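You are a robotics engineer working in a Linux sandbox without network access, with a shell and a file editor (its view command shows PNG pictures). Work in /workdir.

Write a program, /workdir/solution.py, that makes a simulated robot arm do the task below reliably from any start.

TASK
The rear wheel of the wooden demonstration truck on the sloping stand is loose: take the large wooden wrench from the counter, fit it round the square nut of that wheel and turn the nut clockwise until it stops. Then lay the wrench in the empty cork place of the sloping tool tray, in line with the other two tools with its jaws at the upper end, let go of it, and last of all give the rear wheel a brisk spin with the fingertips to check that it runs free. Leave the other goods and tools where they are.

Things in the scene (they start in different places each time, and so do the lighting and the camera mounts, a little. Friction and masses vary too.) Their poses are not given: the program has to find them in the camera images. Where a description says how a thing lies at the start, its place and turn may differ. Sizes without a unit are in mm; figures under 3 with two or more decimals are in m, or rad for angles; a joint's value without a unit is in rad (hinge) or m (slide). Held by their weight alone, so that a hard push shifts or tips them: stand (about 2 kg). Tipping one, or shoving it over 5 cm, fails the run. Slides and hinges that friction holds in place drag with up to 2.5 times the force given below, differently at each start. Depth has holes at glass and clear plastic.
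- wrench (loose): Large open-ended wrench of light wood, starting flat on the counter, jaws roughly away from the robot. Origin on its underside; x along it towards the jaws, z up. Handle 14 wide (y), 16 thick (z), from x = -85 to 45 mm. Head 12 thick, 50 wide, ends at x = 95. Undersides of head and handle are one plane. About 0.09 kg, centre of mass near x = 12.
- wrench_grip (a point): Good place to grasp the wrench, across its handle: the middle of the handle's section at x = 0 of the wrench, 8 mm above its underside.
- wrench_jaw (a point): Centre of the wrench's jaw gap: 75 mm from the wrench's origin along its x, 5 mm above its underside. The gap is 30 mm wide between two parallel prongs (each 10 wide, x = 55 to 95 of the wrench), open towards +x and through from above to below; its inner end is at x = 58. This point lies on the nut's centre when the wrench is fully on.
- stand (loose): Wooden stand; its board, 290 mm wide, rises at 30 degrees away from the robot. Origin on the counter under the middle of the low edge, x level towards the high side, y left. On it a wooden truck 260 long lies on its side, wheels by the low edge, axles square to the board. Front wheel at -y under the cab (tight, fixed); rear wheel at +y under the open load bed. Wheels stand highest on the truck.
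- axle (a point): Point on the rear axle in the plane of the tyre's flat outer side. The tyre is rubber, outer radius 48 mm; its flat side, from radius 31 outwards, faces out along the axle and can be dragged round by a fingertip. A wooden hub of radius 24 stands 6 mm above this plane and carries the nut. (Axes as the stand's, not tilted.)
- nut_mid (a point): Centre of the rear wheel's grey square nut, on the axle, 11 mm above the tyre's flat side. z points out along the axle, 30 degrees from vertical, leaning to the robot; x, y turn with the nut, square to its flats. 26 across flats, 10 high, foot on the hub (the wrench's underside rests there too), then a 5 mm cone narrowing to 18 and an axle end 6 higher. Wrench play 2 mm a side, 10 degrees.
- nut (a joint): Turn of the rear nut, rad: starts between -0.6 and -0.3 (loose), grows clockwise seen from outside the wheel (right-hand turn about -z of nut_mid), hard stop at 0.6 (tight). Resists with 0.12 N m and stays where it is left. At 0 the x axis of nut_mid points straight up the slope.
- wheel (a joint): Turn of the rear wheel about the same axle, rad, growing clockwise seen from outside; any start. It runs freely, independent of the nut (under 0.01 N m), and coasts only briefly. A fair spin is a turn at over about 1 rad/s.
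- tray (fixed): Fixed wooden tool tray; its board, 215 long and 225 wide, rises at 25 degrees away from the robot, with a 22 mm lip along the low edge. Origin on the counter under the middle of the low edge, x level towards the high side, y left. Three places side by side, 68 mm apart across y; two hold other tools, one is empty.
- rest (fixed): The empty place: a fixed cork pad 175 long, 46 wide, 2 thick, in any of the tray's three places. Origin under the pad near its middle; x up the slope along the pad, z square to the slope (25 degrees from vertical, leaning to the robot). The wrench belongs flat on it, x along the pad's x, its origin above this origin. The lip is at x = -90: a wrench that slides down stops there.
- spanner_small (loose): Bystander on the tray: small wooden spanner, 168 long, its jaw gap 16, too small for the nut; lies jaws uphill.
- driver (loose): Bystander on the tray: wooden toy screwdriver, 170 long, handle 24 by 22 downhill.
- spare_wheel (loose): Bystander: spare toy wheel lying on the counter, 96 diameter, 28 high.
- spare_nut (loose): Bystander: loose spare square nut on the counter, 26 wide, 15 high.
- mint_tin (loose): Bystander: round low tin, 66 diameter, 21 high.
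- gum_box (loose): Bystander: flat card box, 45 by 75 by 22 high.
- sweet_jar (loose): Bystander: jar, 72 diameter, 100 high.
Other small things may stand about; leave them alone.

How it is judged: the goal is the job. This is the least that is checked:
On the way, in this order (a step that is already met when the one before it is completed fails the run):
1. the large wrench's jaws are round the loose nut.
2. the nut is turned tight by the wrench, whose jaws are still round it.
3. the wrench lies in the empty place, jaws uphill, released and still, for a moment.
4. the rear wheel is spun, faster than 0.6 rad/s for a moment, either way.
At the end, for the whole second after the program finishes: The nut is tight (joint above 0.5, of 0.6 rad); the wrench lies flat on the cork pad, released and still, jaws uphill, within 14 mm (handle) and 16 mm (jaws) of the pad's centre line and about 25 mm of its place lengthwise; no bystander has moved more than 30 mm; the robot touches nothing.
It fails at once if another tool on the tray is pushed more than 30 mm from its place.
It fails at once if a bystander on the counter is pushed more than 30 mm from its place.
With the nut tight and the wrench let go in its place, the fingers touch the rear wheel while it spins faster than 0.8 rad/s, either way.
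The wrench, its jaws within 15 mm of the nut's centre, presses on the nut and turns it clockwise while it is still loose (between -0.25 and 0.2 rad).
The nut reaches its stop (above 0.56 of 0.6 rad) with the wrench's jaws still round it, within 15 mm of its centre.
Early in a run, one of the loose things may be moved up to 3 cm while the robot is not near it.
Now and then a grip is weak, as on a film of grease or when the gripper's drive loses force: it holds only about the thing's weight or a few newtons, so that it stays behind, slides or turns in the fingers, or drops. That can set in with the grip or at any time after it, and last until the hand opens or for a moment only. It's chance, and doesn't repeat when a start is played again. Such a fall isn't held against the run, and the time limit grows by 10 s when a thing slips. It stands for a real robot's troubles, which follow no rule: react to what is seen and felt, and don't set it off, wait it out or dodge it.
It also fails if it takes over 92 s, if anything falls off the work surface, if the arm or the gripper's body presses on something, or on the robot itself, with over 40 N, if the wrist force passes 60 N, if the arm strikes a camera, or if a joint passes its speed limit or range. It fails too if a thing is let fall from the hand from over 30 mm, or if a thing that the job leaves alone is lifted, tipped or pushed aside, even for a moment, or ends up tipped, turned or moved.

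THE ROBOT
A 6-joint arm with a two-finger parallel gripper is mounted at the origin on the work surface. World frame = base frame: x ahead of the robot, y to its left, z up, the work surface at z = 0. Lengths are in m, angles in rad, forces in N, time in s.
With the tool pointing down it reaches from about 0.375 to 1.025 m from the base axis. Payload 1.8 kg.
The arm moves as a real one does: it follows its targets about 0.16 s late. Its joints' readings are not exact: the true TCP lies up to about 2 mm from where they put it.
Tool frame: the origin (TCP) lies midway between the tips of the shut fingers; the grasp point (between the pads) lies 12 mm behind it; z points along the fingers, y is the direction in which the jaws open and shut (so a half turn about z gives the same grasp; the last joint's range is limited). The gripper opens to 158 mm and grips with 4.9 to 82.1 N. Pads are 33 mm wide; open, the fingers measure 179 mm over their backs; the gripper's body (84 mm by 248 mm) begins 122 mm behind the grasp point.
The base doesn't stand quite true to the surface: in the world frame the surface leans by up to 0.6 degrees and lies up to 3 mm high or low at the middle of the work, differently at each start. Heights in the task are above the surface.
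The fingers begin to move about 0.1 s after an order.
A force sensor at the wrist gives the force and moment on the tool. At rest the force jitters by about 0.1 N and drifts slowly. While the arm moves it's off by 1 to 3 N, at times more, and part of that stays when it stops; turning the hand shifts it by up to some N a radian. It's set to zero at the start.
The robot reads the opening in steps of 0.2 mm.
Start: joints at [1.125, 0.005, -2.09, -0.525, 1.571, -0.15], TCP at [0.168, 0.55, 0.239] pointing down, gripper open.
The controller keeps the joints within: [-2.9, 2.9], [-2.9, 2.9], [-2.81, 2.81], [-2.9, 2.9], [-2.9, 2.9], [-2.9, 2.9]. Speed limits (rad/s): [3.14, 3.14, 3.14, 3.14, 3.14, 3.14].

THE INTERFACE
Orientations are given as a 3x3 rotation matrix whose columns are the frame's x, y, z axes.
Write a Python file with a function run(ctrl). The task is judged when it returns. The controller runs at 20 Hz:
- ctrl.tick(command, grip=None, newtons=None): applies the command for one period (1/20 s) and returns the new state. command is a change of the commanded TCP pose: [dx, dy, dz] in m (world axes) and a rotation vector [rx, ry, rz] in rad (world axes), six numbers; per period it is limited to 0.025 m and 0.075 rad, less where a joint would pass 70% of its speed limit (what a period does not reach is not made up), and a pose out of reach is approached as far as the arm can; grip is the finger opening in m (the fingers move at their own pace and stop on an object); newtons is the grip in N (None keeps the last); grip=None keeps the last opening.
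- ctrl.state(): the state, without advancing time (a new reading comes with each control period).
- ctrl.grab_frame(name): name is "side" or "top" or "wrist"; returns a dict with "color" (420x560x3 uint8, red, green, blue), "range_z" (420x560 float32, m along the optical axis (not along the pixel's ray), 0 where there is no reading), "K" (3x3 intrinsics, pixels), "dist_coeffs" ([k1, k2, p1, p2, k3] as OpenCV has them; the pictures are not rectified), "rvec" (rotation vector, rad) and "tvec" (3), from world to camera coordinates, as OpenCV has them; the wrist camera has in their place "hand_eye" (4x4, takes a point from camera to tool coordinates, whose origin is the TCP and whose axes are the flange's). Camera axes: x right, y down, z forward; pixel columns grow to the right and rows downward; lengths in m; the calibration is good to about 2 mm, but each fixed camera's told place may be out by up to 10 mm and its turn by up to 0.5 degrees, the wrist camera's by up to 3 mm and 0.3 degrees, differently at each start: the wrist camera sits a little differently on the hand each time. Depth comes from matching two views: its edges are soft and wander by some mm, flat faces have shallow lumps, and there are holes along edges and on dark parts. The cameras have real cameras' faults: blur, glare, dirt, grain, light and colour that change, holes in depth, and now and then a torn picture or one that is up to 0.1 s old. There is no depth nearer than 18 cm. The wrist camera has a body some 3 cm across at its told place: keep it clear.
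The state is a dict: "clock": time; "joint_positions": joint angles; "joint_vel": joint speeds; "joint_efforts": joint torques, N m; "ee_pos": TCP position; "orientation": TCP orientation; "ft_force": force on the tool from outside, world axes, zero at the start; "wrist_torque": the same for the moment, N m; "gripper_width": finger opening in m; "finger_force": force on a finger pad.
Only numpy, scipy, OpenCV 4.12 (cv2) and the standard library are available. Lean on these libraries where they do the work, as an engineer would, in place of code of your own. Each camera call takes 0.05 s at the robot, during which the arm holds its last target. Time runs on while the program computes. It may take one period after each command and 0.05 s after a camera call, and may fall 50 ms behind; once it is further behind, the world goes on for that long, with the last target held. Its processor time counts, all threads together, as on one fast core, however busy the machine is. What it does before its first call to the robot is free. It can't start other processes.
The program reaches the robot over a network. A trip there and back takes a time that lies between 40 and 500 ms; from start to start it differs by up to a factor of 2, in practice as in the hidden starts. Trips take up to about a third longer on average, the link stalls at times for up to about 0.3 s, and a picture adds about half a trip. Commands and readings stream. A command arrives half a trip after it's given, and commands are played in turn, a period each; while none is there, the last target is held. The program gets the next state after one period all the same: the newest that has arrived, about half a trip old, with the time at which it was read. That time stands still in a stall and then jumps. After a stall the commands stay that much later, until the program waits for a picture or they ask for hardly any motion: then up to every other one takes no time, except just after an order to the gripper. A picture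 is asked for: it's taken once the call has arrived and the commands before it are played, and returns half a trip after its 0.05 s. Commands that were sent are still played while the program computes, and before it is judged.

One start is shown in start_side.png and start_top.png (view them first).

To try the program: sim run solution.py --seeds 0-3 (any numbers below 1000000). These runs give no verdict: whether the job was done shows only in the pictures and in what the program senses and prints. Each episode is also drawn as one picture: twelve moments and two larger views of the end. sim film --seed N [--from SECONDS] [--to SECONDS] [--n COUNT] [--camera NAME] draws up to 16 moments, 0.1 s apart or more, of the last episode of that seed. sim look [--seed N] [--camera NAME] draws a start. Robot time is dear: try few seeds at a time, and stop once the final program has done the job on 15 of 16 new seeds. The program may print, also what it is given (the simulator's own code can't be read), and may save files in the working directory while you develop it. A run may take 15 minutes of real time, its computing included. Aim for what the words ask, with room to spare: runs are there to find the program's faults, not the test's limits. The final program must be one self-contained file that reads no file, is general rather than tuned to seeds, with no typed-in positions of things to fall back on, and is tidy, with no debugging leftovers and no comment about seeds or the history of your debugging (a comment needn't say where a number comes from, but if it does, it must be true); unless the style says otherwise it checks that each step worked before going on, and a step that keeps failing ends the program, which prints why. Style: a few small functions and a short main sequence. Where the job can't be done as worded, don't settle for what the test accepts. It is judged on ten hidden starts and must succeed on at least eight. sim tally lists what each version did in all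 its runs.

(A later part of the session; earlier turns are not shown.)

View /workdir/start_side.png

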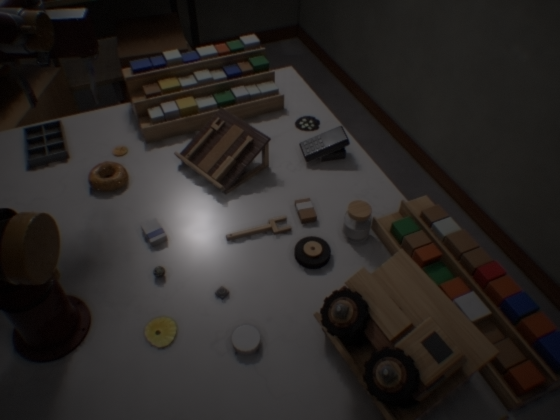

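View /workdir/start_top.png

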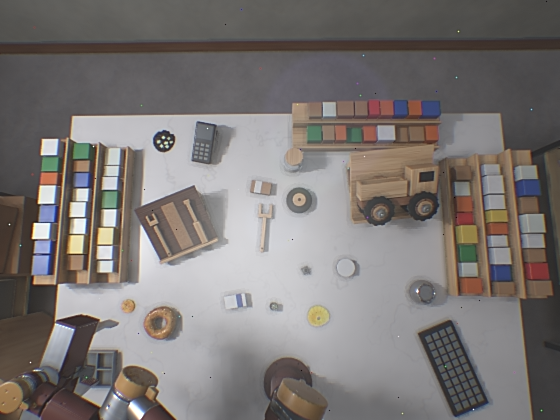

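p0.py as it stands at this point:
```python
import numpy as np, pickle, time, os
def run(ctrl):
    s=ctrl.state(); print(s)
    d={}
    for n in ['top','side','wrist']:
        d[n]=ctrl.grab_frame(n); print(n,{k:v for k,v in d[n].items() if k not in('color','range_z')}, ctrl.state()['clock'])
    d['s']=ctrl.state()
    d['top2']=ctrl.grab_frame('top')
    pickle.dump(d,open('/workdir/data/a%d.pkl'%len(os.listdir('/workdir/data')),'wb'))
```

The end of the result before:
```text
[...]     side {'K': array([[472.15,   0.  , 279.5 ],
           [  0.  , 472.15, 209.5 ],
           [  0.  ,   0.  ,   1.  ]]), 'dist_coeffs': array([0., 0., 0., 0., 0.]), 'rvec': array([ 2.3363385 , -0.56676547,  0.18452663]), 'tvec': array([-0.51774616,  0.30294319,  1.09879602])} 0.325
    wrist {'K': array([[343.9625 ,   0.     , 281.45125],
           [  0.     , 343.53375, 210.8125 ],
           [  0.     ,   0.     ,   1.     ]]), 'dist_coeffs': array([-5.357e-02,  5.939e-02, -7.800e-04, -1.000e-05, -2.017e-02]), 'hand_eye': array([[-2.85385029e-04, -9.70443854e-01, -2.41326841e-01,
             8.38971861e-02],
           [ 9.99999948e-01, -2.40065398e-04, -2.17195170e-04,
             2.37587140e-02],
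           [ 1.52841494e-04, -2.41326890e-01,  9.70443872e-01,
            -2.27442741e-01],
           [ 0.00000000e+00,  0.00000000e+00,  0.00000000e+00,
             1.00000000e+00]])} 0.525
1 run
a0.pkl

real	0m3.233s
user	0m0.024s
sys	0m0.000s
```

```bash
cd /workdir; cat > dv.py <<'E'
import numpy as np, cv2, pickle
def rays(f):
    u,v=np.meshgrid(np.arange(560.),np.arange(420.))
    n=cv2.undistortPoints(np.dstack([u,v]).reshape(-1,1,2),f['K'],f['dist_coeffs']).reshape(420,560,2)
    return np.dstack([n,np.ones((420,560))])
def cloud(f,s=None):
    p=rays(f)*f['range_z'][...,None]
    if 'rvec' in f:
        R=cv2.Rodrigues(f['rvec'])[0]; return (p-f['tvec'])@R
    H=f['hand_eye']; p=p@H[:3,:3].T+H[:3,3]
    return p@s['orientation'].T+s['ee_pos']
def cm(z,lo,hi,bad=None):
    o=cv2.applyColorMap(np.clip((z-lo)/(hi-lo)*255,0,255).astype(np.uint8),cv2.COLORMAP_TURBO)
    if bad is not None:o[bad]=0
    return o
E
python3 -c "
from dv import *
d=pickle.load(open('data/a0.pkl','rb'))
f=d['top'];P=cloud(f);b=f['range_z']==0
R=cv2.Rodrigues(f['rvec'])[0];print(-R.T@f['tvec'])
R=cv2.Rodrigues(d['side']['rvec'])[0];print(-R.T@d['side']['tvec'])
c=lambda a:cv2.resize(a[120:330,130:410],None,fx=3,fy=3,interpolation=cv2.INTER_CUBIC)
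w=d['wrist'];W=cloud(w,d['s']);z=lambda a:cv2.resize(a,None,fx=1.5,fy=1.5)
cv2.imwrite('m.png',np.vstack([np.hstack([c(f['color'][...,::-1]),c(cm(P[...,2],-.01,.2,b))]),np.hstack([c(cm(P[...,2],-.02,.03,b)),z(cm(W[...,2],-.01,.04,w['range_z']==0))])]))
for u,v in [(240,240),(322,260),(368,253),(190,255),(297,188),(255,158),(560-1,200),(100,220),(360,130),(450,220)]:print(u,v,P[v,u])
"
```

View /workdir/m.png

```text
[0.39764325 0.03700068 1.26255784]
[ 0.25297157 -0.71160104  0.99840759]
240 240 [0.51437546 0.17297763 0.01261005]
322 260 [ 0.4305566  -0.10597138  0.16606258]
368 253 [ 0.44963411 -0.25518305  0.16487489]
190 255 [0.45957308 0.34231775 0.07122218]
297 188 [ 0.70537816 -0.04262846  0.01819893]
255 158 [0.80189231 0.10981069 0.09045904]
559 200 [ 0.75534097 -1.54287828 -0.58293168]
100 220 [0.59035329 0.67205104 0.06972528]
360 130 [ 0.92060143 -0.28755003  0.04518972]
450 220 [ 0.56785016 -0.59464312  0.04504114]
```

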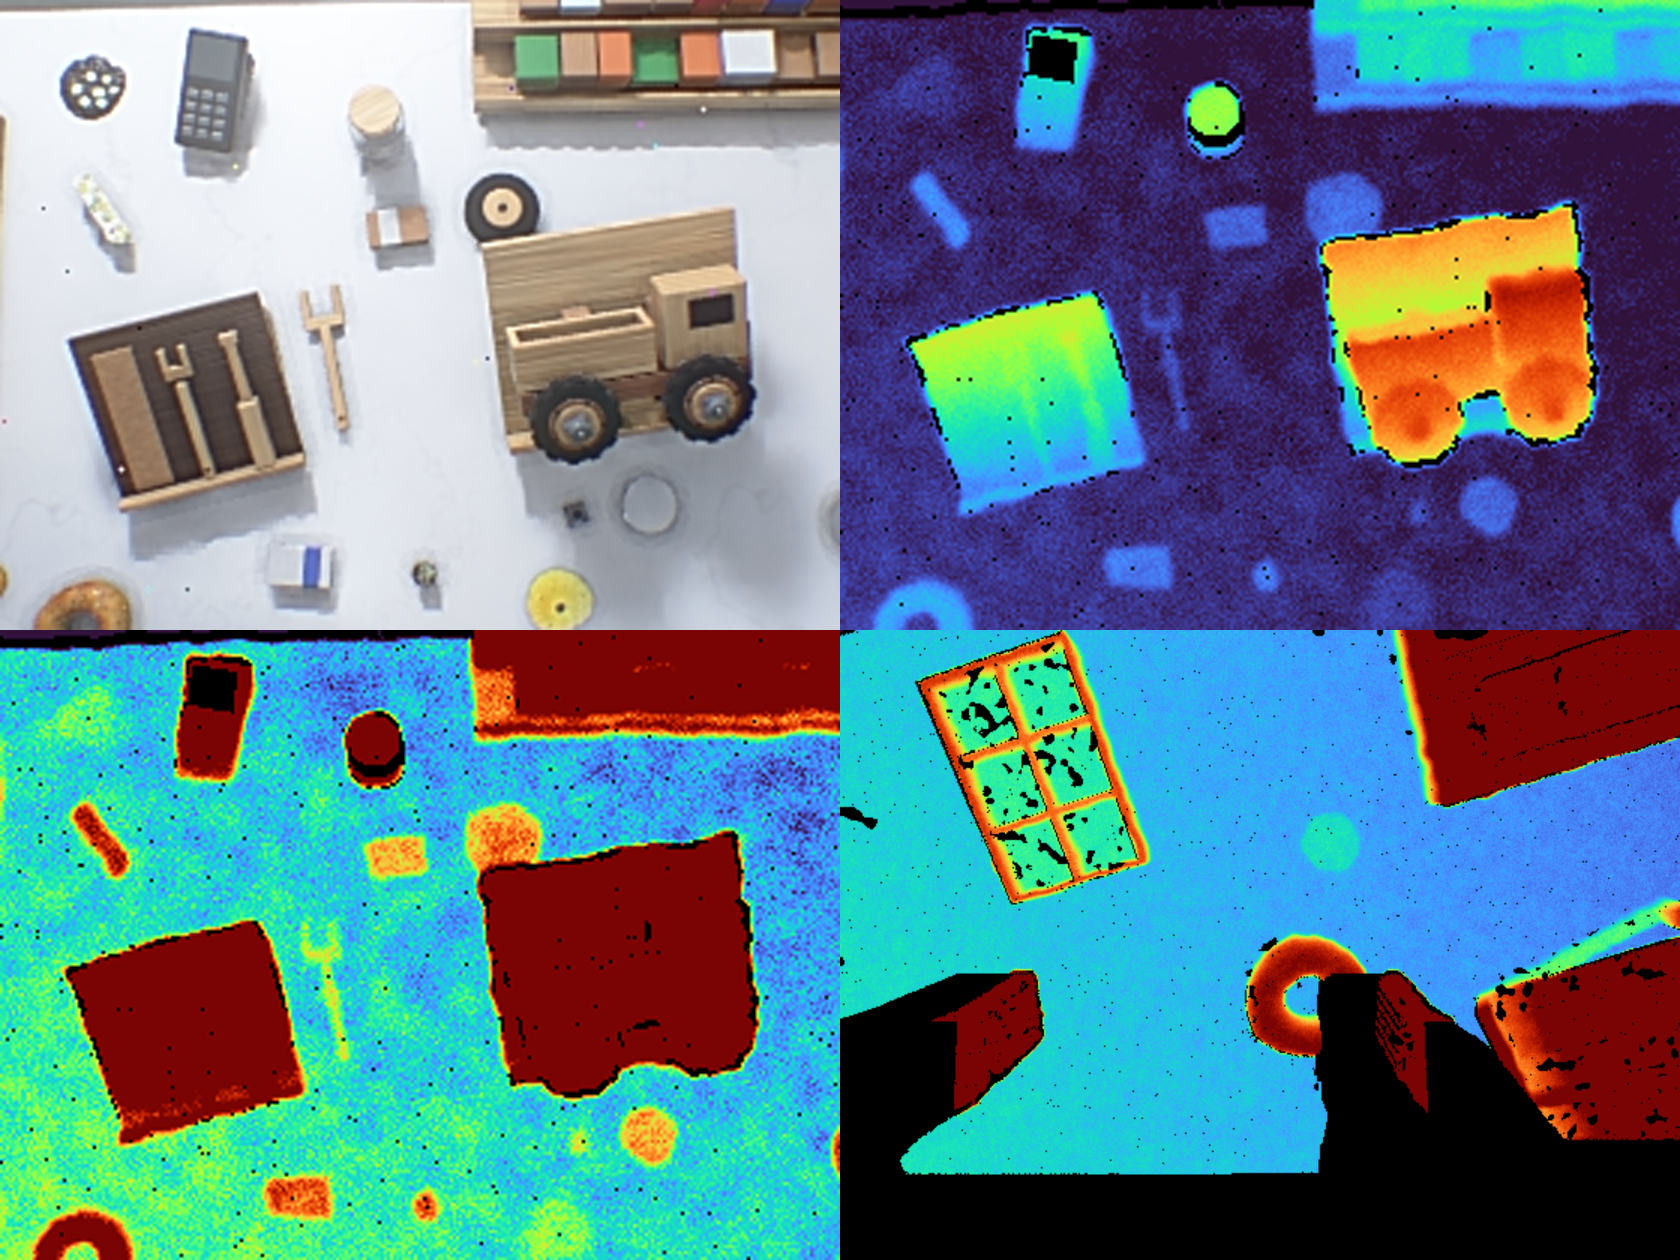

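```bash
cd /workdir; sed -i '/print(s)/s/; print(s)//; s/; print(n,.*$/; print(n,ctrl.state()["clock"],end=" ")/' p0.py; sim run p0.py --seeds 2-13 | grep -v -e peaks -e printed; ls data
python3 -c "
from dv import *
ims=[]
for i in range(1,13):
    d=pickle.load(open(f'data/a{i}.pkl','rb'));f=d['top']
    ims.append(cv2.resize(f['color'][100:330,110:490,::-1],None,fx=1.4,fy=1.4));print(d['s']['ee_pos'])
cv2.imwrite('m.png',np.vstack([np.hstack(ims[i:i+3]) for i in range(0,12,3)]))"
```

View /workdir/m.png

```text
seed 2: ran (2.53 s)
    top 0.2583 side 0.55 wrist 0.8417 
seed 3: ran (2.05 s)
    top 0.1417 side 0.3167 wrist 0.525 
seed 4: ran (2.15 s)
    top 0.175 side 0.3833 wrist 0.5833 
seed 5: ran (2.67 s)
    top 0.4333 side 0.7 wrist 1.0 
seed 6: ran (2.64 s)
    top 0.175 side 0.5417 wrist 0.8333 
seed 7: ran (2.38 s)
    top 0.2083 side 0.4917 wrist 0.7667 
seed 8: ran (2.13 s)
    top 0.1833 side 0.4 wrist 0.575 
seed 9: ran (2.56 s)
    top 0.25 side 0.575 wrist 0.85 
seed 10: ran (2.48 s)
    top 0.2 side 0.475 wrist 0.75 
seed 11: ran (2.2 s)
    top 0.1667 side 0.35 wrist 0.625 
seed 12: ran (2.43 s)
    top 0.175 side 0.4833 wrist 0.7417 
seed 13: ran (2.33 s)
    top 0.1667 side 0.45 wrist 0.7333 
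12 run
a0.pkl
a1.pkl
a10.pkl
a11.pkl
a12.pkl
a2.pkl
a3.pkl
a4.pkl
a5.pkl
a6.pkl
a7.pkl
a8.pkl
a9.pkl
[0.16673631 0.5480011  0.23446626]
[0.1667265  0.54819465 0.2371815 ]
[0.1645159  0.54380761 0.23180559]
[0.16436458 0.54331377 0.22885275]
[0.16449677 0.54368518 0.23164674]
[0.16450398 0.54359501 0.22924407]
[0.16665388 0.54819148 0.23715969]
[0.16665609 0.54821471 0.23718196]
[0.16452015 0.54383486 0.23184885]
[0.16430723 0.54309522 0.22861811]
[0.16453373 0.54359718 0.22929984]
[0.16452826 0.54383092 0.23184367]
```

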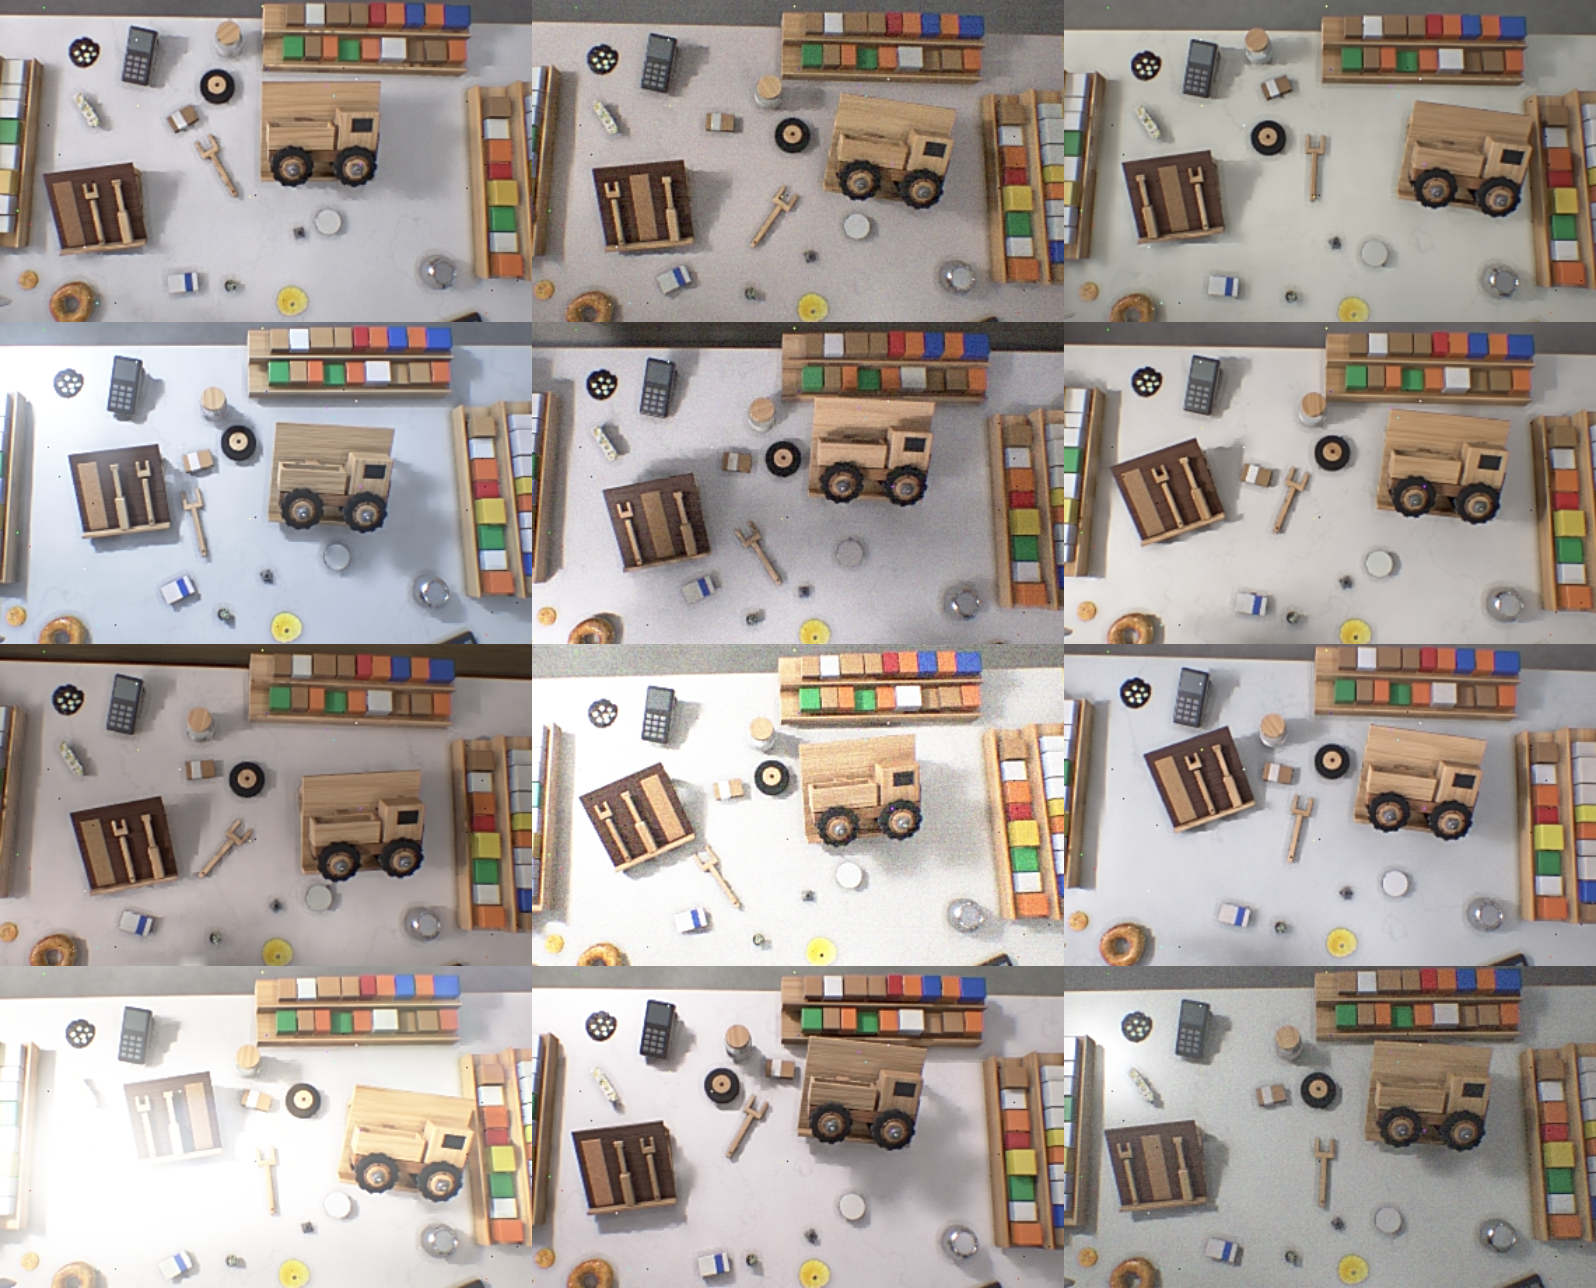

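```bash
cd /workdir; cat > v1.py <<'E'
import numpy as np, cv2
from scipy import ndimage
from scipy.spatial.transform import Rotation
from dv import cloud, cm
CELL=.003; X0,Y0=.2,-.65; NX,NY=270,430
def fit_plane(p,tol):
    keep=np.ones(len(p),bool); A=np.c_[p[:,:2],np.ones(len(p))]
    for t in tol:
        c=np.linalg.lstsq(A[keep],p[keep,2],rcond=None)[0]; keep=abs(A@c-p[:,2])<t
    return c
def hmap(f):
    p=cloud(f)[f['range_z']>0]
    i=np.round((p[:,:2]-[X0,Y0])/CELL).astype(int)
    ok=(i>=0).all(1)&(i<[NX,NY]).all(1)&(p[:,2]>-.05);p,i=p[ok],i[ok]
    c=fit_plane(p[abs(p[:,2])<.025][::7],[.012,.008,.006,.005])
    z=p[:,2]-p[:,:2]@c[:2]-c[2]
    H=np.full((NX,NY),-1.,np.float32); o=np.argsort(z); H[i[o,0],i[o,1]]=z[o]
    d,idx=ndimage.distance_transform_edt(H<-.5,return_indices=True)
    H=H[idx[0],idx[1]]; H[d>2]=0
    return H,c
def match(H,shape,r,yaws):
    n=int(r/CELL); g=np.arange(-n,n+1)*CELL; X,Y=np.meshgrid(g,g,indexing='ij'); best=(1e9,)
    for a in yaws:
        t,w=shape(X*np.cos(a)+Y*np.sin(a),Y*np.cos(a)-X*np.sin(a))
        w=(w/w.sum()).astype(np.float32);t=t.astype(np.float32)
        e=cv2.filter2D(H*H,-1,w)-2*cv2.filter2D(H,-1,w*t)+(w*t*t).sum()
        k=np.unravel_index(e.argmin(),e.shape)
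        if e[k]<best[0]:best=(e[k],X0+k[0]*CELL,Y0+k[1]*CELL,a)
    return np.array([np.sqrt(best[0]),*best[1:]])
def tray(x,y):
    ins=(abs(x)<.097)&(abs(y)<.112)
    return ins*(.068+x*np.tan(np.radians(25))),((abs(x)<.112)&(abs(y)<.127))*1.
def wheels(x,y):
    r=np.hypot(x/np.cos(np.pi/6),abs(y)-.075)
    return (r<.048)*1.,((r<.045)|((r<.075)&(r>.051)&(x<0)))*1.
def wr(x,y,m=0):
    return ((x>-.085-m)&(x<.05)&(abs(y)<.007+m))|((x>.045-m)&(x<.095+m)&(abs(y)<.025+m)&~((x>.058+m)&(abs(y)<.015-m)))
def wrench(x,y):
    return wr(x,y)*.011,wr(x,y,.014)*1.+wr(x,y)*1.
def coarse(f):
    H,c=hmap(f)
    t=match(H,tray,.17,np.radians(np.arange(-45,46,3)))
    w=match(np.clip((H-.08)/.05,0,1),wheels,.17,np.radians(np.arange(-36,37,3)))
    L=np.clip(H,-.01,.03); low=(L<.007).astype(np.float32)
    L=L-cv2.blur(L*low,(21,21))/(cv2.blur(low,(21,21))+.01)
    k=match(L,wrench,.115,np.radians(np.arange(-180,180,5)))
    return H,c,t,w,k
if __name__=='__main__':
    import pickle,time
    ims=[]
    for i in range(13):
        d=pickle.load(open(f'data/a{i}.pkl','rb'));t0=time.process_time();H,c,t,w,k=coarse(d['top'])
        print(i,round(time.process_time()-t0,2),c.round(3),t.round(3),w.round(3),k.round(4))
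        im=cm(np.sqrt(H.clip(0)),0,.45)
        for q in(t,w,k):
            P=lambda s:(int((q[2]+s*np.sin(q[3])-Y0)/CELL),int((q[1]+s*np.cos(q[3])-X0)/CELL))
            cv2.arrowedLine(im,P(0),P(.075),(255,255,255))
        ims.append(im[::-1,::-1])
    cv2.imwrite('m.png',np.vstack([np.hstack(ims[i:i+4]) for i in range(0,12,4)]))
E
python3 v1.py
```

View /workdir/m.png

```text
0 1.2 [-0.01   0.007  0.   ] [0.02  0.476 0.34  0.209] [ 0.103  0.437 -0.188  0.157] [0.0043 0.512  0.175  0.1745]
1 1.07 [ 0.009 -0.002 -0.003] [0.021 0.461 0.391 0.157] [ 0.143  0.563 -0.176  0.   ] [0.0044 0.572  0.079  0.5236]
2 1.05 [0.005 0.008 0.003] [0.02  0.5   0.325 0.105] [ 0.154  0.542 -0.284 -0.157] [ 0.0044  0.461   0.004  -0.6109]
3 1.05 [-0.009 -0.001 -0.004] [0.021 0.515 0.358 0.157] [ 0.205  0.515 -0.371 -0.157] [ 0.0045  0.59   -0.005   0.    ]
4 1.04 [-0.001  0.009 -0.005] [0.02  0.584 0.31  0.105] [ 0.11   0.509 -0.215 -0.052] [0.0042 0.491  0.115  0.2618]
5 1.05 [-0.006 -0.005  0.012] [0.019 0.512 0.286 0.209] [ 0.151  0.593 -0.245  0.   ] [0.0042 0.422  0.019  0.6109]
6 1.05 [0.01  0.008 0.001] [0.02  0.575 0.373 0.367] [ 0.145  0.551 -0.308 -0.052] [ 0.0042  0.551   0.07   -0.3491]
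7 1.05 [-0.004 -0.001  0.   ] [0.02  0.5   0.283 0.209] [ 0.154  0.464 -0.326  0.105] [ 0.0041  0.485   0.034  -0.6981]
8 1.04 [-0.005 -0.005  0.007] [0.02  0.599 0.361 0.367] [ 0.132  0.548 -0.224  0.105] [0.0045 0.428  0.151  0.6109]
9 1.03 [-0.009  0.01   0.005] [0.02  0.65  0.274 0.367] [ 0.142  0.545 -0.284 -0.105] [ 0.004   0.518   0.016  -0.1745]
10 1.01 [-0.002 -0.004 -0.001] [0.02  0.626 0.196 0.157] [ 0.206  0.452 -0.377 -0.157] [ 0.0042  0.455  -0.05    0.0873]
11 1.03 [ 0.01   0.001 -0.009] [0.021 0.506 0.379 0.157] [ 0.167  0.593 -0.206 -0.105] [ 0.0045  0.605   0.082  -0.5236]
12 1.02 [-0.     0.004  0.004] [0.02  0.515 0.394 0.105] [ 0.145  0.578 -0.29  -0.105] [ 0.0045  0.482  -0.032  -0.0873]
```

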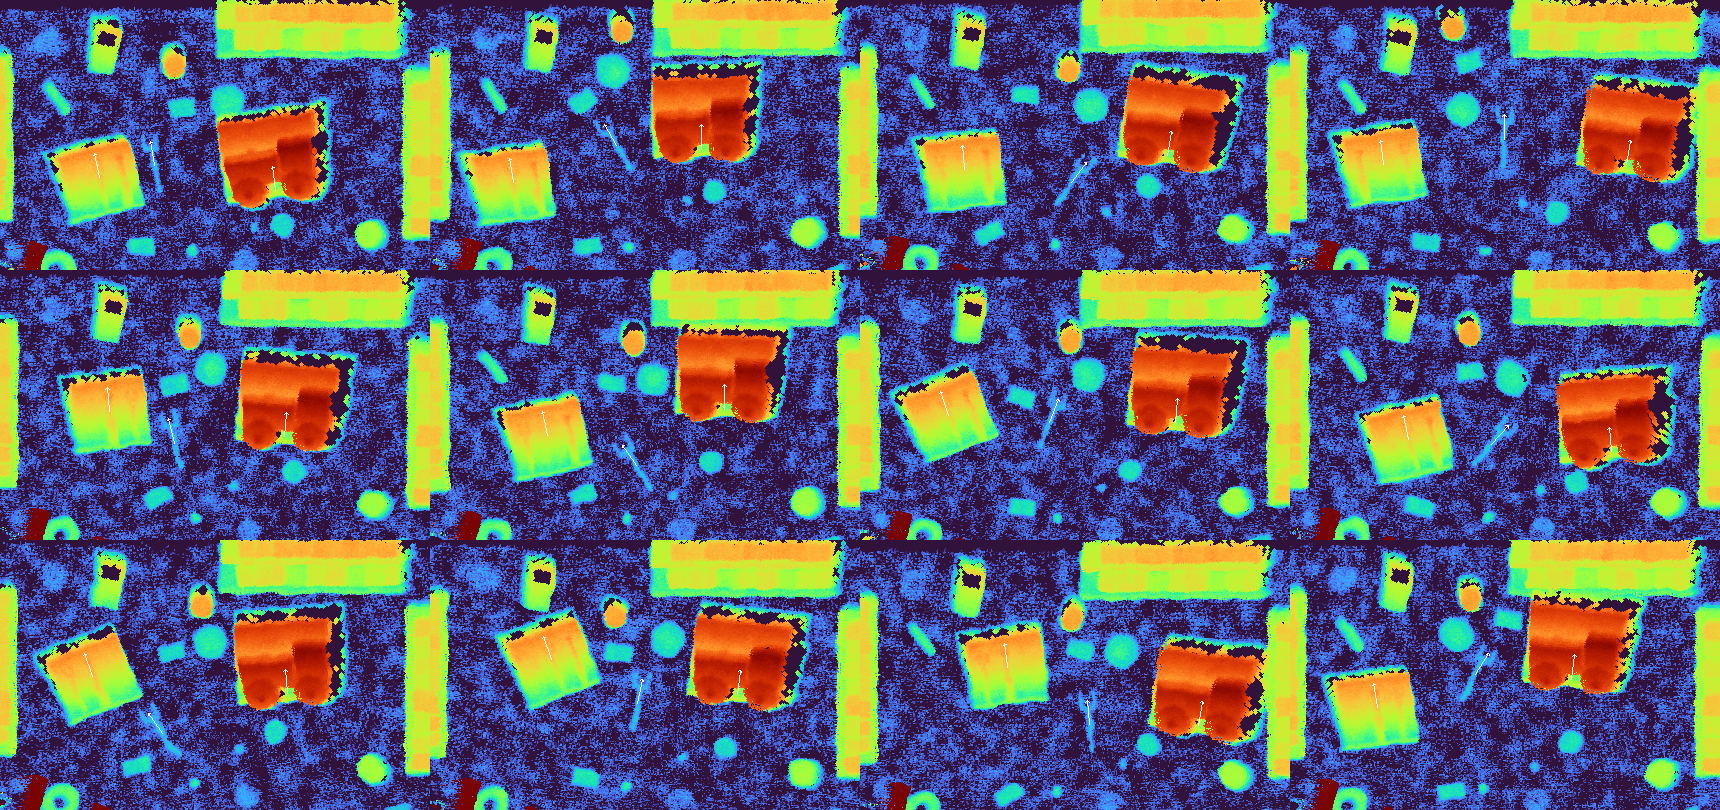

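```bash
cd /workdir; (sed -e '/^from dv/d' -e '/^if __name__/,$d' v1.py; sed -n '2,$p' dv.py; cat <<'E'
import pickle,os,time
def rot(a,ax): return Rotation.from_rotvec(np.array(ax,float)*a).as_matrix()
FL=np.diag([1.,-1,-1])
def frame(yaw,sl): return rot(yaw,[0,0,1])@rot(-sl,[0,1,0])
class Arm:
    def __init__(s,c):
        s.c=c;s.log=[];s.pics={}
        s.p=c.state()['ee_pos'].copy();s.R=c.state()['orientation'].copy()
    def tick(s,p,R,**k):
        st=s.c.tick(np.r_[p-s.p,Rotation.from_matrix(R@s.R.T).as_rotvec()],**k);s.p,s.R=p,R;s.log.append((p,R,st));return st
    def wait(s,t,**k):
        for _ in range(int(t*20)):s.tick(s.p,s.R,**k)
    def move(s,p,R,v=.25,w=.8,**k):
        p0,R0=s.p,s.R;rv=Rotation.from_matrix(R@R0.T).as_rotvec()
        n=int(max(np.linalg.norm(p-p0)/v,np.linalg.norm(rv)/w,.3)*20*1.5)
        for i in range(1,n+1):
            u=i/n;u=u*u*(3-2*u);s.tick(p0+u*(p-p0),Rotation.from_rotvec(rv*u).as_matrix()@R0,**k)
    def look(s,name):
        s.wait(.6);f=s.c.grab_frame('wrist');st=s.c.state();s.pics[name]=(f,st)
        print(name,round(st['clock'],2),((st['ee_pos']-s.p)*1e3).round(1),Rotation.from_matrix(st['orientation']@s.R.T).as_rotvec().round(4),st['joint_positions'].round(2),st['ft_force'].round(1),st['gripper_width'])
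        return f,st
def run(ctrl):
    global CELL,X0,Y0,NX,NY
    a=Arm(ctrl);f=ctrl.grab_frame('top');a.pics['top']=(f,ctrl.state());H,c,t,w,k=coarse(f);print(t,w,k)
    R=frame(t[3],np.radians(25));a.move(np.array([t[1],t[2],.068])+R@[-.05,0,.12],R@FL,grip=.05);a.look('tray')
    R=frame(k[3],0);a.move(a.p+[0,0,.03],a.R);a.move(np.array([k[1],k[2],.19]),R@FL);a.move(np.array([k[1],k[2],.09])+R@[-.03,0,0],R@FL);f,st=a.look('wrench')
    p=cloud(f,st)[f['range_z']>0];c=fit_plane(p[abs(p[:,2])<.02][::7],[.01,.005,.003,.002]);print(c)
    CELL=.001;X0,Y0=k[1]-.13,k[2]-.13;NX=NY=260
    i=np.round((p[:,:2]-[X0,Y0])/CELL).astype(int);ok=(i>=0).all(1)&(i<260).all(1);p,i=p[ok],i[ok]
    H=np.full((NX,NY),-1.,np.float32);H[i[:,0],i[:,1]]=p[:,2]-p[:,:2]@c[:2]-c[2]
    d,idx=ndimage.distance_transform_edt(H<-.5,return_indices=True);H=H[idx[0],idx[1]].clip(0,.016)
    k=match(H,wrench,.115,k[3]+np.radians(np.arange(-6,7,1)));print(k)
    R=frame(k[3],0);g=np.array([k[1],k[2],c@[k[1],k[2],1]+.003]);a.move(g+[0,0,.04],R@FL,grip=.04);a.look('pre');a.move(g,R@FL,v=.06);a.look('open')
    a.wait(.8,grip=0,newtons=40);a.look('closed');a.move(g+[0,0,.06],R@FL);a.look('held');a.move(g+[0,0,.24],R@FL)
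    S=frame(w[3],np.radians(30));nut=np.array([w[1],w[2],.16])+S@[0,.075,0];R=S@rot(.45,[0,0,1])
    a.move(nut+R@[-.075,0,.11],R@FL);a.look('nut_far');a.move(nut+R@[-.075,0,.045],R@FL);a.look('nut_near');a.look('nut_near2')
    a.move(nut+R@[-.11,0,.03],R@FL);a.look('nut_back');a.move(nut+R@[-.075,0,.06],R@FL)
    R=S@rot(-.8,[0,0,1]);a.move(nut+S@[0,0,.06]+S@[-.075,0,0],S@FL);a.move(nut+R@[-.075,0,.06],R@FL);a.look('nut_end')
    pickle.dump((a.pics,a.log),open('/workdir/data/b%d.pkl'%(time.time()*1000%1e6),'wb'))
E
) > p1.py; sim run p1.py --seeds 1; ls data pics
```

```text
seed 1: ran (25.81 s, 1.48 s of it while the program computed)
  peaks (forces smoothed over 0.04 s; joint_speed as a share of its limit): {'wrist_N': 3.21, 'joint_speed': 0.43}
  printed:
    [0.02002375 0.476      0.34       0.20943951] [ 0.1033906   0.437      -0.188       0.15707963] [0.0042713  0.512      0.175      0.17453293]
    tray 4.42 [3.1 6.3 6.7] [ 0.0013 -0.0159 -0.001 ] [ 0.64  0.12 -2.67 -1.63  1.38  0.4 ] [-2.1 -0.4 -0.8] 0.049981000000000005
    wrench 7.46 [3.2 6.3 6.9] [ 0.0002 -0.0162  0.0002] [ 0.18  0.15 -2.4  -1.    1.57  0.01] [-1.8 -0.5 -0.1] 0.049981000000000005
    [-0.01066067  0.00156174  0.00421227]
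    [0.00417819 0.509      0.142      0.17453293]
    pre 8.88 [3.2 6.3 6.9] [ 0.0005 -0.0165  0.0001] [ 0.12  0.32 -2.38 -1.15  1.57 -0.05] [-1.8 -0.2 -0.1] 0.040015
    open 10.69 [3.1 6.3 6.7] [ 0.0004 -0.0161  0.    ] [ 0.12  0.44 -2.39 -1.27  1.57 -0.05] [-1.6 -0.4 -0.2] 0.040015
    closed 12.29 [3.2 6.  6.7] [ 0.0006 -0.0159 -0.0007] [ 0.12  0.44 -2.39 -1.27  1.57 -0.05] [-1.6 -0.1 -0. ] 0.013741000000000001
    held 13.57 [2.8 5.8 6.2] [ 0.0003 -0.0152 -0.0008] [ 0.12  0.26 -2.38 -1.08  1.57 -0.05] [-1.7 -0.3 -1. ] 0.013741000000000001
    nut_far 17.63 [3.  6.2 6.6] [ 0.0054 -0.0142  0.0026] [-1.19 -1.   -2.77 -0.33  2.1  -1.76] [-1.5 -0.6 -1.5] 0.013741000000000001
    nut_near 18.88 [ 2.1 -7.  33.3] [0.0248 0.002  0.0148] [-1.08 -0.69 -2.81 -0.7   2.08 -1.66] [-1.5 -0.8 -1.3] 0.013741000000000001
    nut_near2 19.7 [ 2.  -6.7 32.9] [0.0253 0.0026 0.015 ] [-1.08 -0.69 -2.81 -0.7   2.08 -1.66] [-1.4 -0.9 -1.4] 0.013741000000000001
    nut_back 20.96 [  2.9 -12.9  42.6] [0.033  0.0097 0.0201] [-1.17 -0.62 -2.81 -0.71  2.08 -1.77] [-1.5 -0.7 -1.4] 0.013741000000000001
    nut_end 24.47 [  0.1 -15.8  51.1] [ 0.0256 -0.0309  0.0121] [-0.98 -1.16 -2.81 -0.32  2.08 -0.29] [-3.   0.6 -2. ] 0.013741000000000001
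seed 1 drawn, picture: /workdir/pics/film_14_1.png
1 run
data:
a0.pkl
a1.pkl
a10.pkl
a11.pkl
a12.pkl
a2.pkl
a3.pkl
a4.pkl
a5.pkl
a6.pkl
a7.pkl
a8.pkl
a9.pkl
b868630.pkl

pics:
film_14_1.png
look_1.png
look_2.png
look_3.png
look_4.png
look_5.png
look_6.png
look_7.png
look_8.png
```

View /workdir/pics/film_14_1.png

```bash
cd /workdir; python3 -c "
from dv import *
pics,log=pickle.load(open('data/b868630.pkl','rb'))
ims=[]
for n in ['tray','wrench','pre','closed','held','nut_far','nut_near','nut_back','nut_end']:
    ims.append(pics[n][0]['color'][...,::-1])
cv2.imwrite('m.png',np.vstack([np.hstack(ims[i:i+3]) for i in range(0,9,3)]))
ims=[]
for n in ['tray','wrench','pre','closed','held','nut_far','nut_near','nut_back','nut_end']:
    z=pics[n][0]['range_z'];ims.append(cm(z,.19,.36,z==0))
cv2.imwrite('m2.png',np.vstack([np.hstack(ims[i:i+3]) for i in range(0,9,3)]))
"
```

View /workdir/m.png

View /workdir/m2.png

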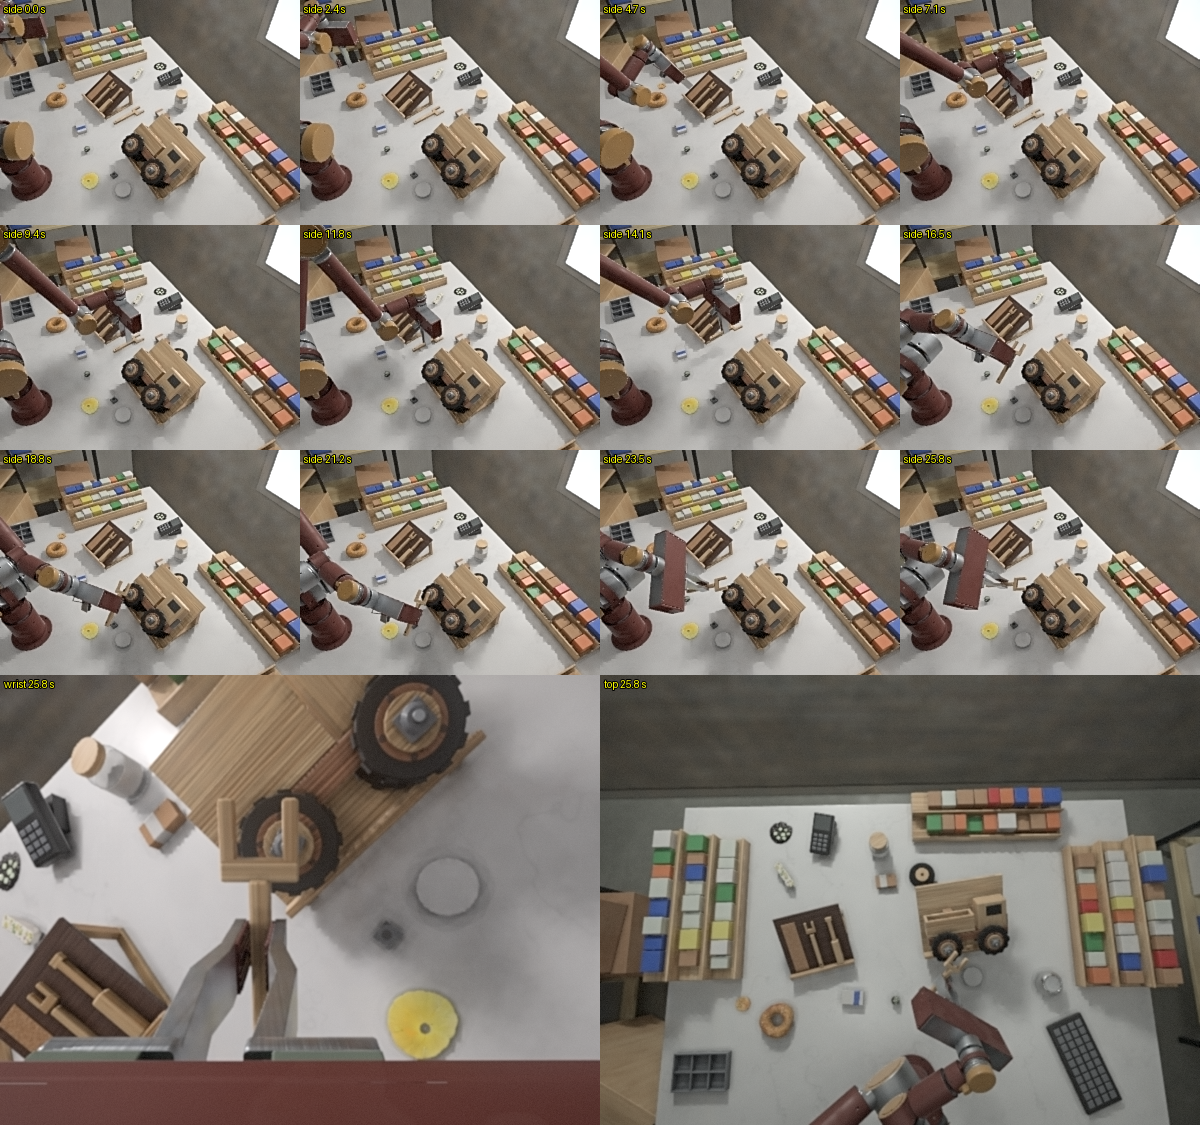

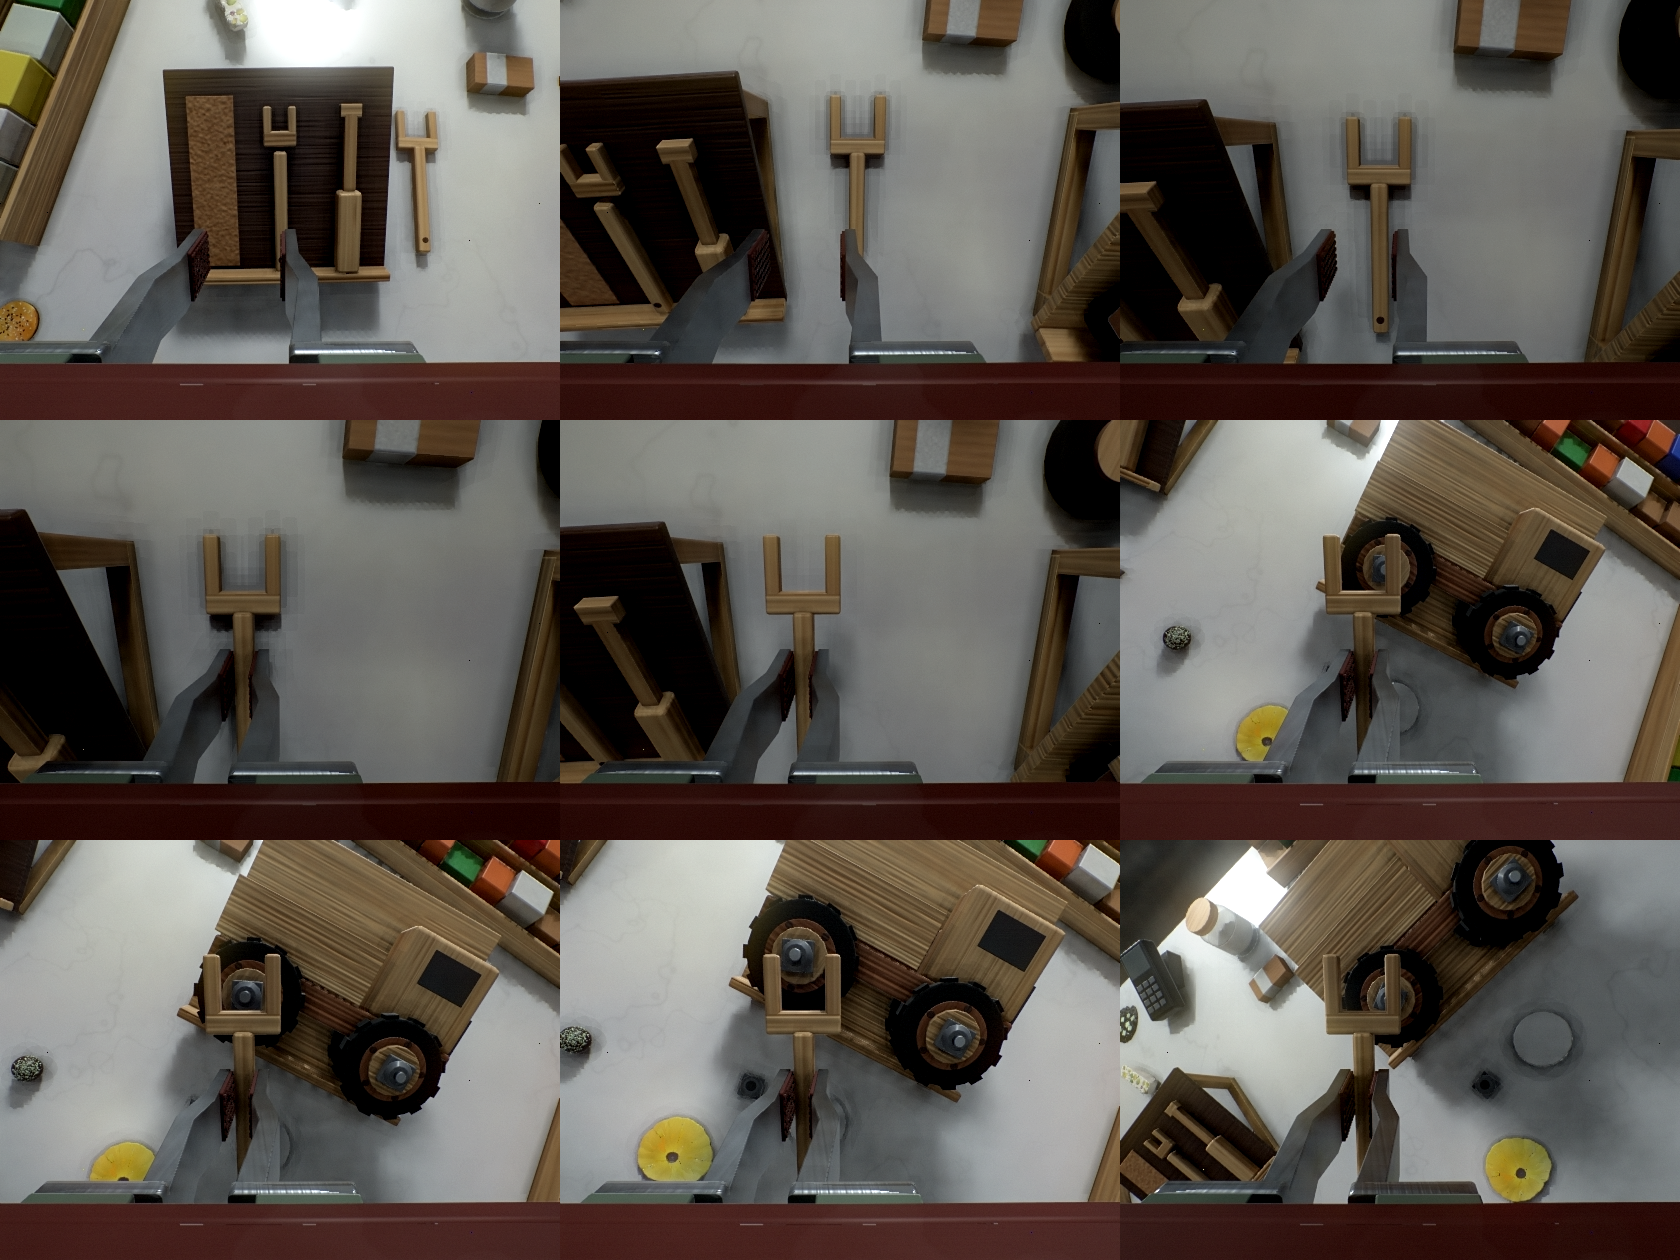

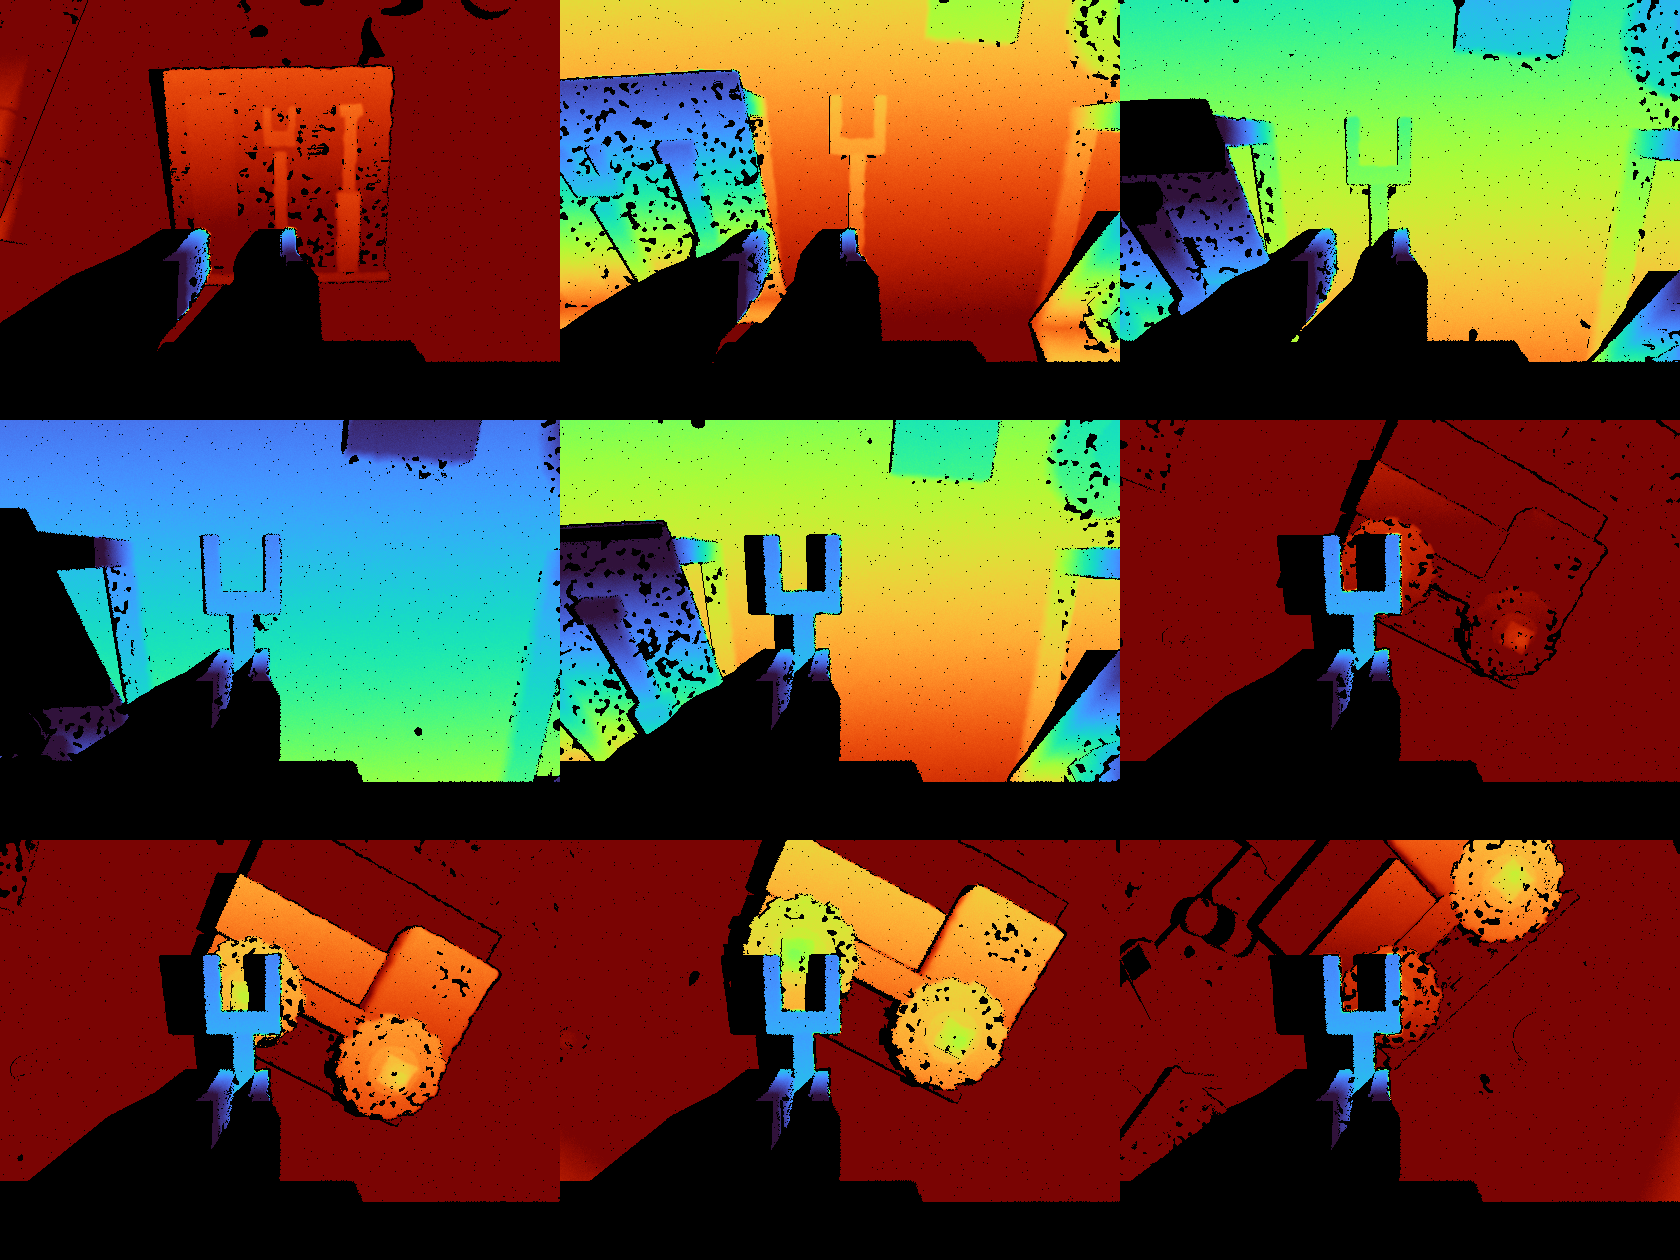

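```bash
cd /workdir; cat > kin.py <<'E'
from dv import *
from scipy.spatial.transform import Rotation as Ro
from scipy.optimize import least_squares
np.set_printoptions(suppress=True,linewidth=160,precision=4)
pics,log=pickle.load(open('data/b868630.pkl','rb'))
Q=np.array([l[2]['joint_positions'] for l in log])[::4];P=np.array([l[2]['ee_pos'] for l in log])[::4];R=np.array([l[2]['orientation'] for l in log])[::4]
import itertools
best=[]
ax={'x':[1,0,0],'y':[0,1,0],'z':[0,0,1]}
opts=[np.array(v)*s for v in ax.values() for s in(1,-1)]
for s2,s3,s4 in itertools.product([1,-1],repeat=3):
  for a5 in opts:
    for a6 in opts:
      A=[np.array([0,0,1]),np.array([0,s2,0]),np.array([0,s3,0]),np.array([0,s4,0]),a5,a6]
      r=Ro.identity(len(Q))
      for j in range(6): r=r*Ro.from_rotvec(Q[:,j:j+1]*A[j])
      M=r.inv()*Ro.from_matrix(R);best.append(((M*M.mean().inv()).magnitude().mean(),A,M.mean().as_matrix()))
best.sort(key=lambda b:b[0]);print(best[0],best[1][0]);A=best[0][1]
r=Ro.identity(len(Q));Ms=[np.tile(np.eye(3),(len(Q),1,1))]
for j in range(6): r=r*Ro.from_rotvec(Q[:,j:j+1]*A[j]);Ms.append(r.as_matrix())
J=np.concatenate(Ms[1:],2).reshape(-1,18);x=np.linalg.lstsq(J,P.ravel(),rcond=1e-4)[0];print(x.reshape(6,3),abs(J@x-P.ravel()).max())
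for l in log[:40:2]:print(l[2]['clock'],l[0],l[2]['ee_pos'])
E
python3 kin.py
```

```text
(np.float64(7.096920743705664e-16), [array([0, 0, 1]), array([0, 1, 0]), array([ 0, -1,  0]), array([0, 1, 0]), array([0, 0, 1]), array([ 0, -1,  0])], array([[ 0., -1.,  0.],
       [ 0., -0., -1.],
       [ 1.,  0.,  0.]])) 0.25518226447904446
[[-0.      0.0216  0.3041]
 [-0.      0.0216  0.4517]
 [-0.      0.0216  0.423 ]
 [-0.      0.0216  0.1   ]
 [ 0.     -0.1526  0.1   ]
 [-0.     -0.1526  0.    ]] 1.8041124150158794e-15
1.4667 [0.1649 0.5435 0.2318] [0.1645 0.5437 0.2317]
1.6 [0.1675 0.5408 0.2308] [0.1645 0.5437 0.2317]
1.7 [0.1726 0.5355 0.229 ] [0.1645 0.5437 0.2318]
1.8 [0.1799 0.528  0.2265] [0.1651 0.5449 0.2336]
1.8917 [0.1891 0.5186 0.2233] [0.1697 0.5447 0.236 ]
2.0 [0.1999 0.5074 0.2195] [0.1763 0.5385 0.2339]
2.0917 [0.2121 0.4949 0.2152] [0.184  0.5313 0.2315]
2.1917 [0.2255 0.4812 0.2105] [0.1936 0.5218 0.2285]
2.2917 [0.2396 0.4666 0.2056] [0.2047 0.5105 0.2247]
2.3917 [0.2544 0.4514 0.2004] [0.2171 0.498  0.2205]
2.4917 [0.2695 0.4359 0.1951] [0.2305 0.4843 0.216 ]
2.5917 [0.2847 0.4203 0.1898] [0.2448 0.4699 0.2111]
2.6917 [0.2996 0.4049 0.1845] [0.2596 0.4549 0.2061]
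2.7917 [0.3141 0.3899 0.1794] [0.2747 0.4396 0.201 ]
2.9 [0.3279 0.3758 0.1746] [0.2914 0.4236 0.1981]
2.9917 [0.3407 0.3626 0.1701] [0.3054 0.4099 0.1942]
3.1 [0.3522 0.3507 0.1661] [0.3209 0.3941 0.1888]
3.175 [0.3623 0.3404 0.1626] [0.3312 0.3838 0.1853]
3.3 [0.3705 0.3319 0.1597] [0.347  0.3678 0.1799]
3.4 [0.3768 0.3255 0.1575] [0.3583 0.3564 0.1761]
```

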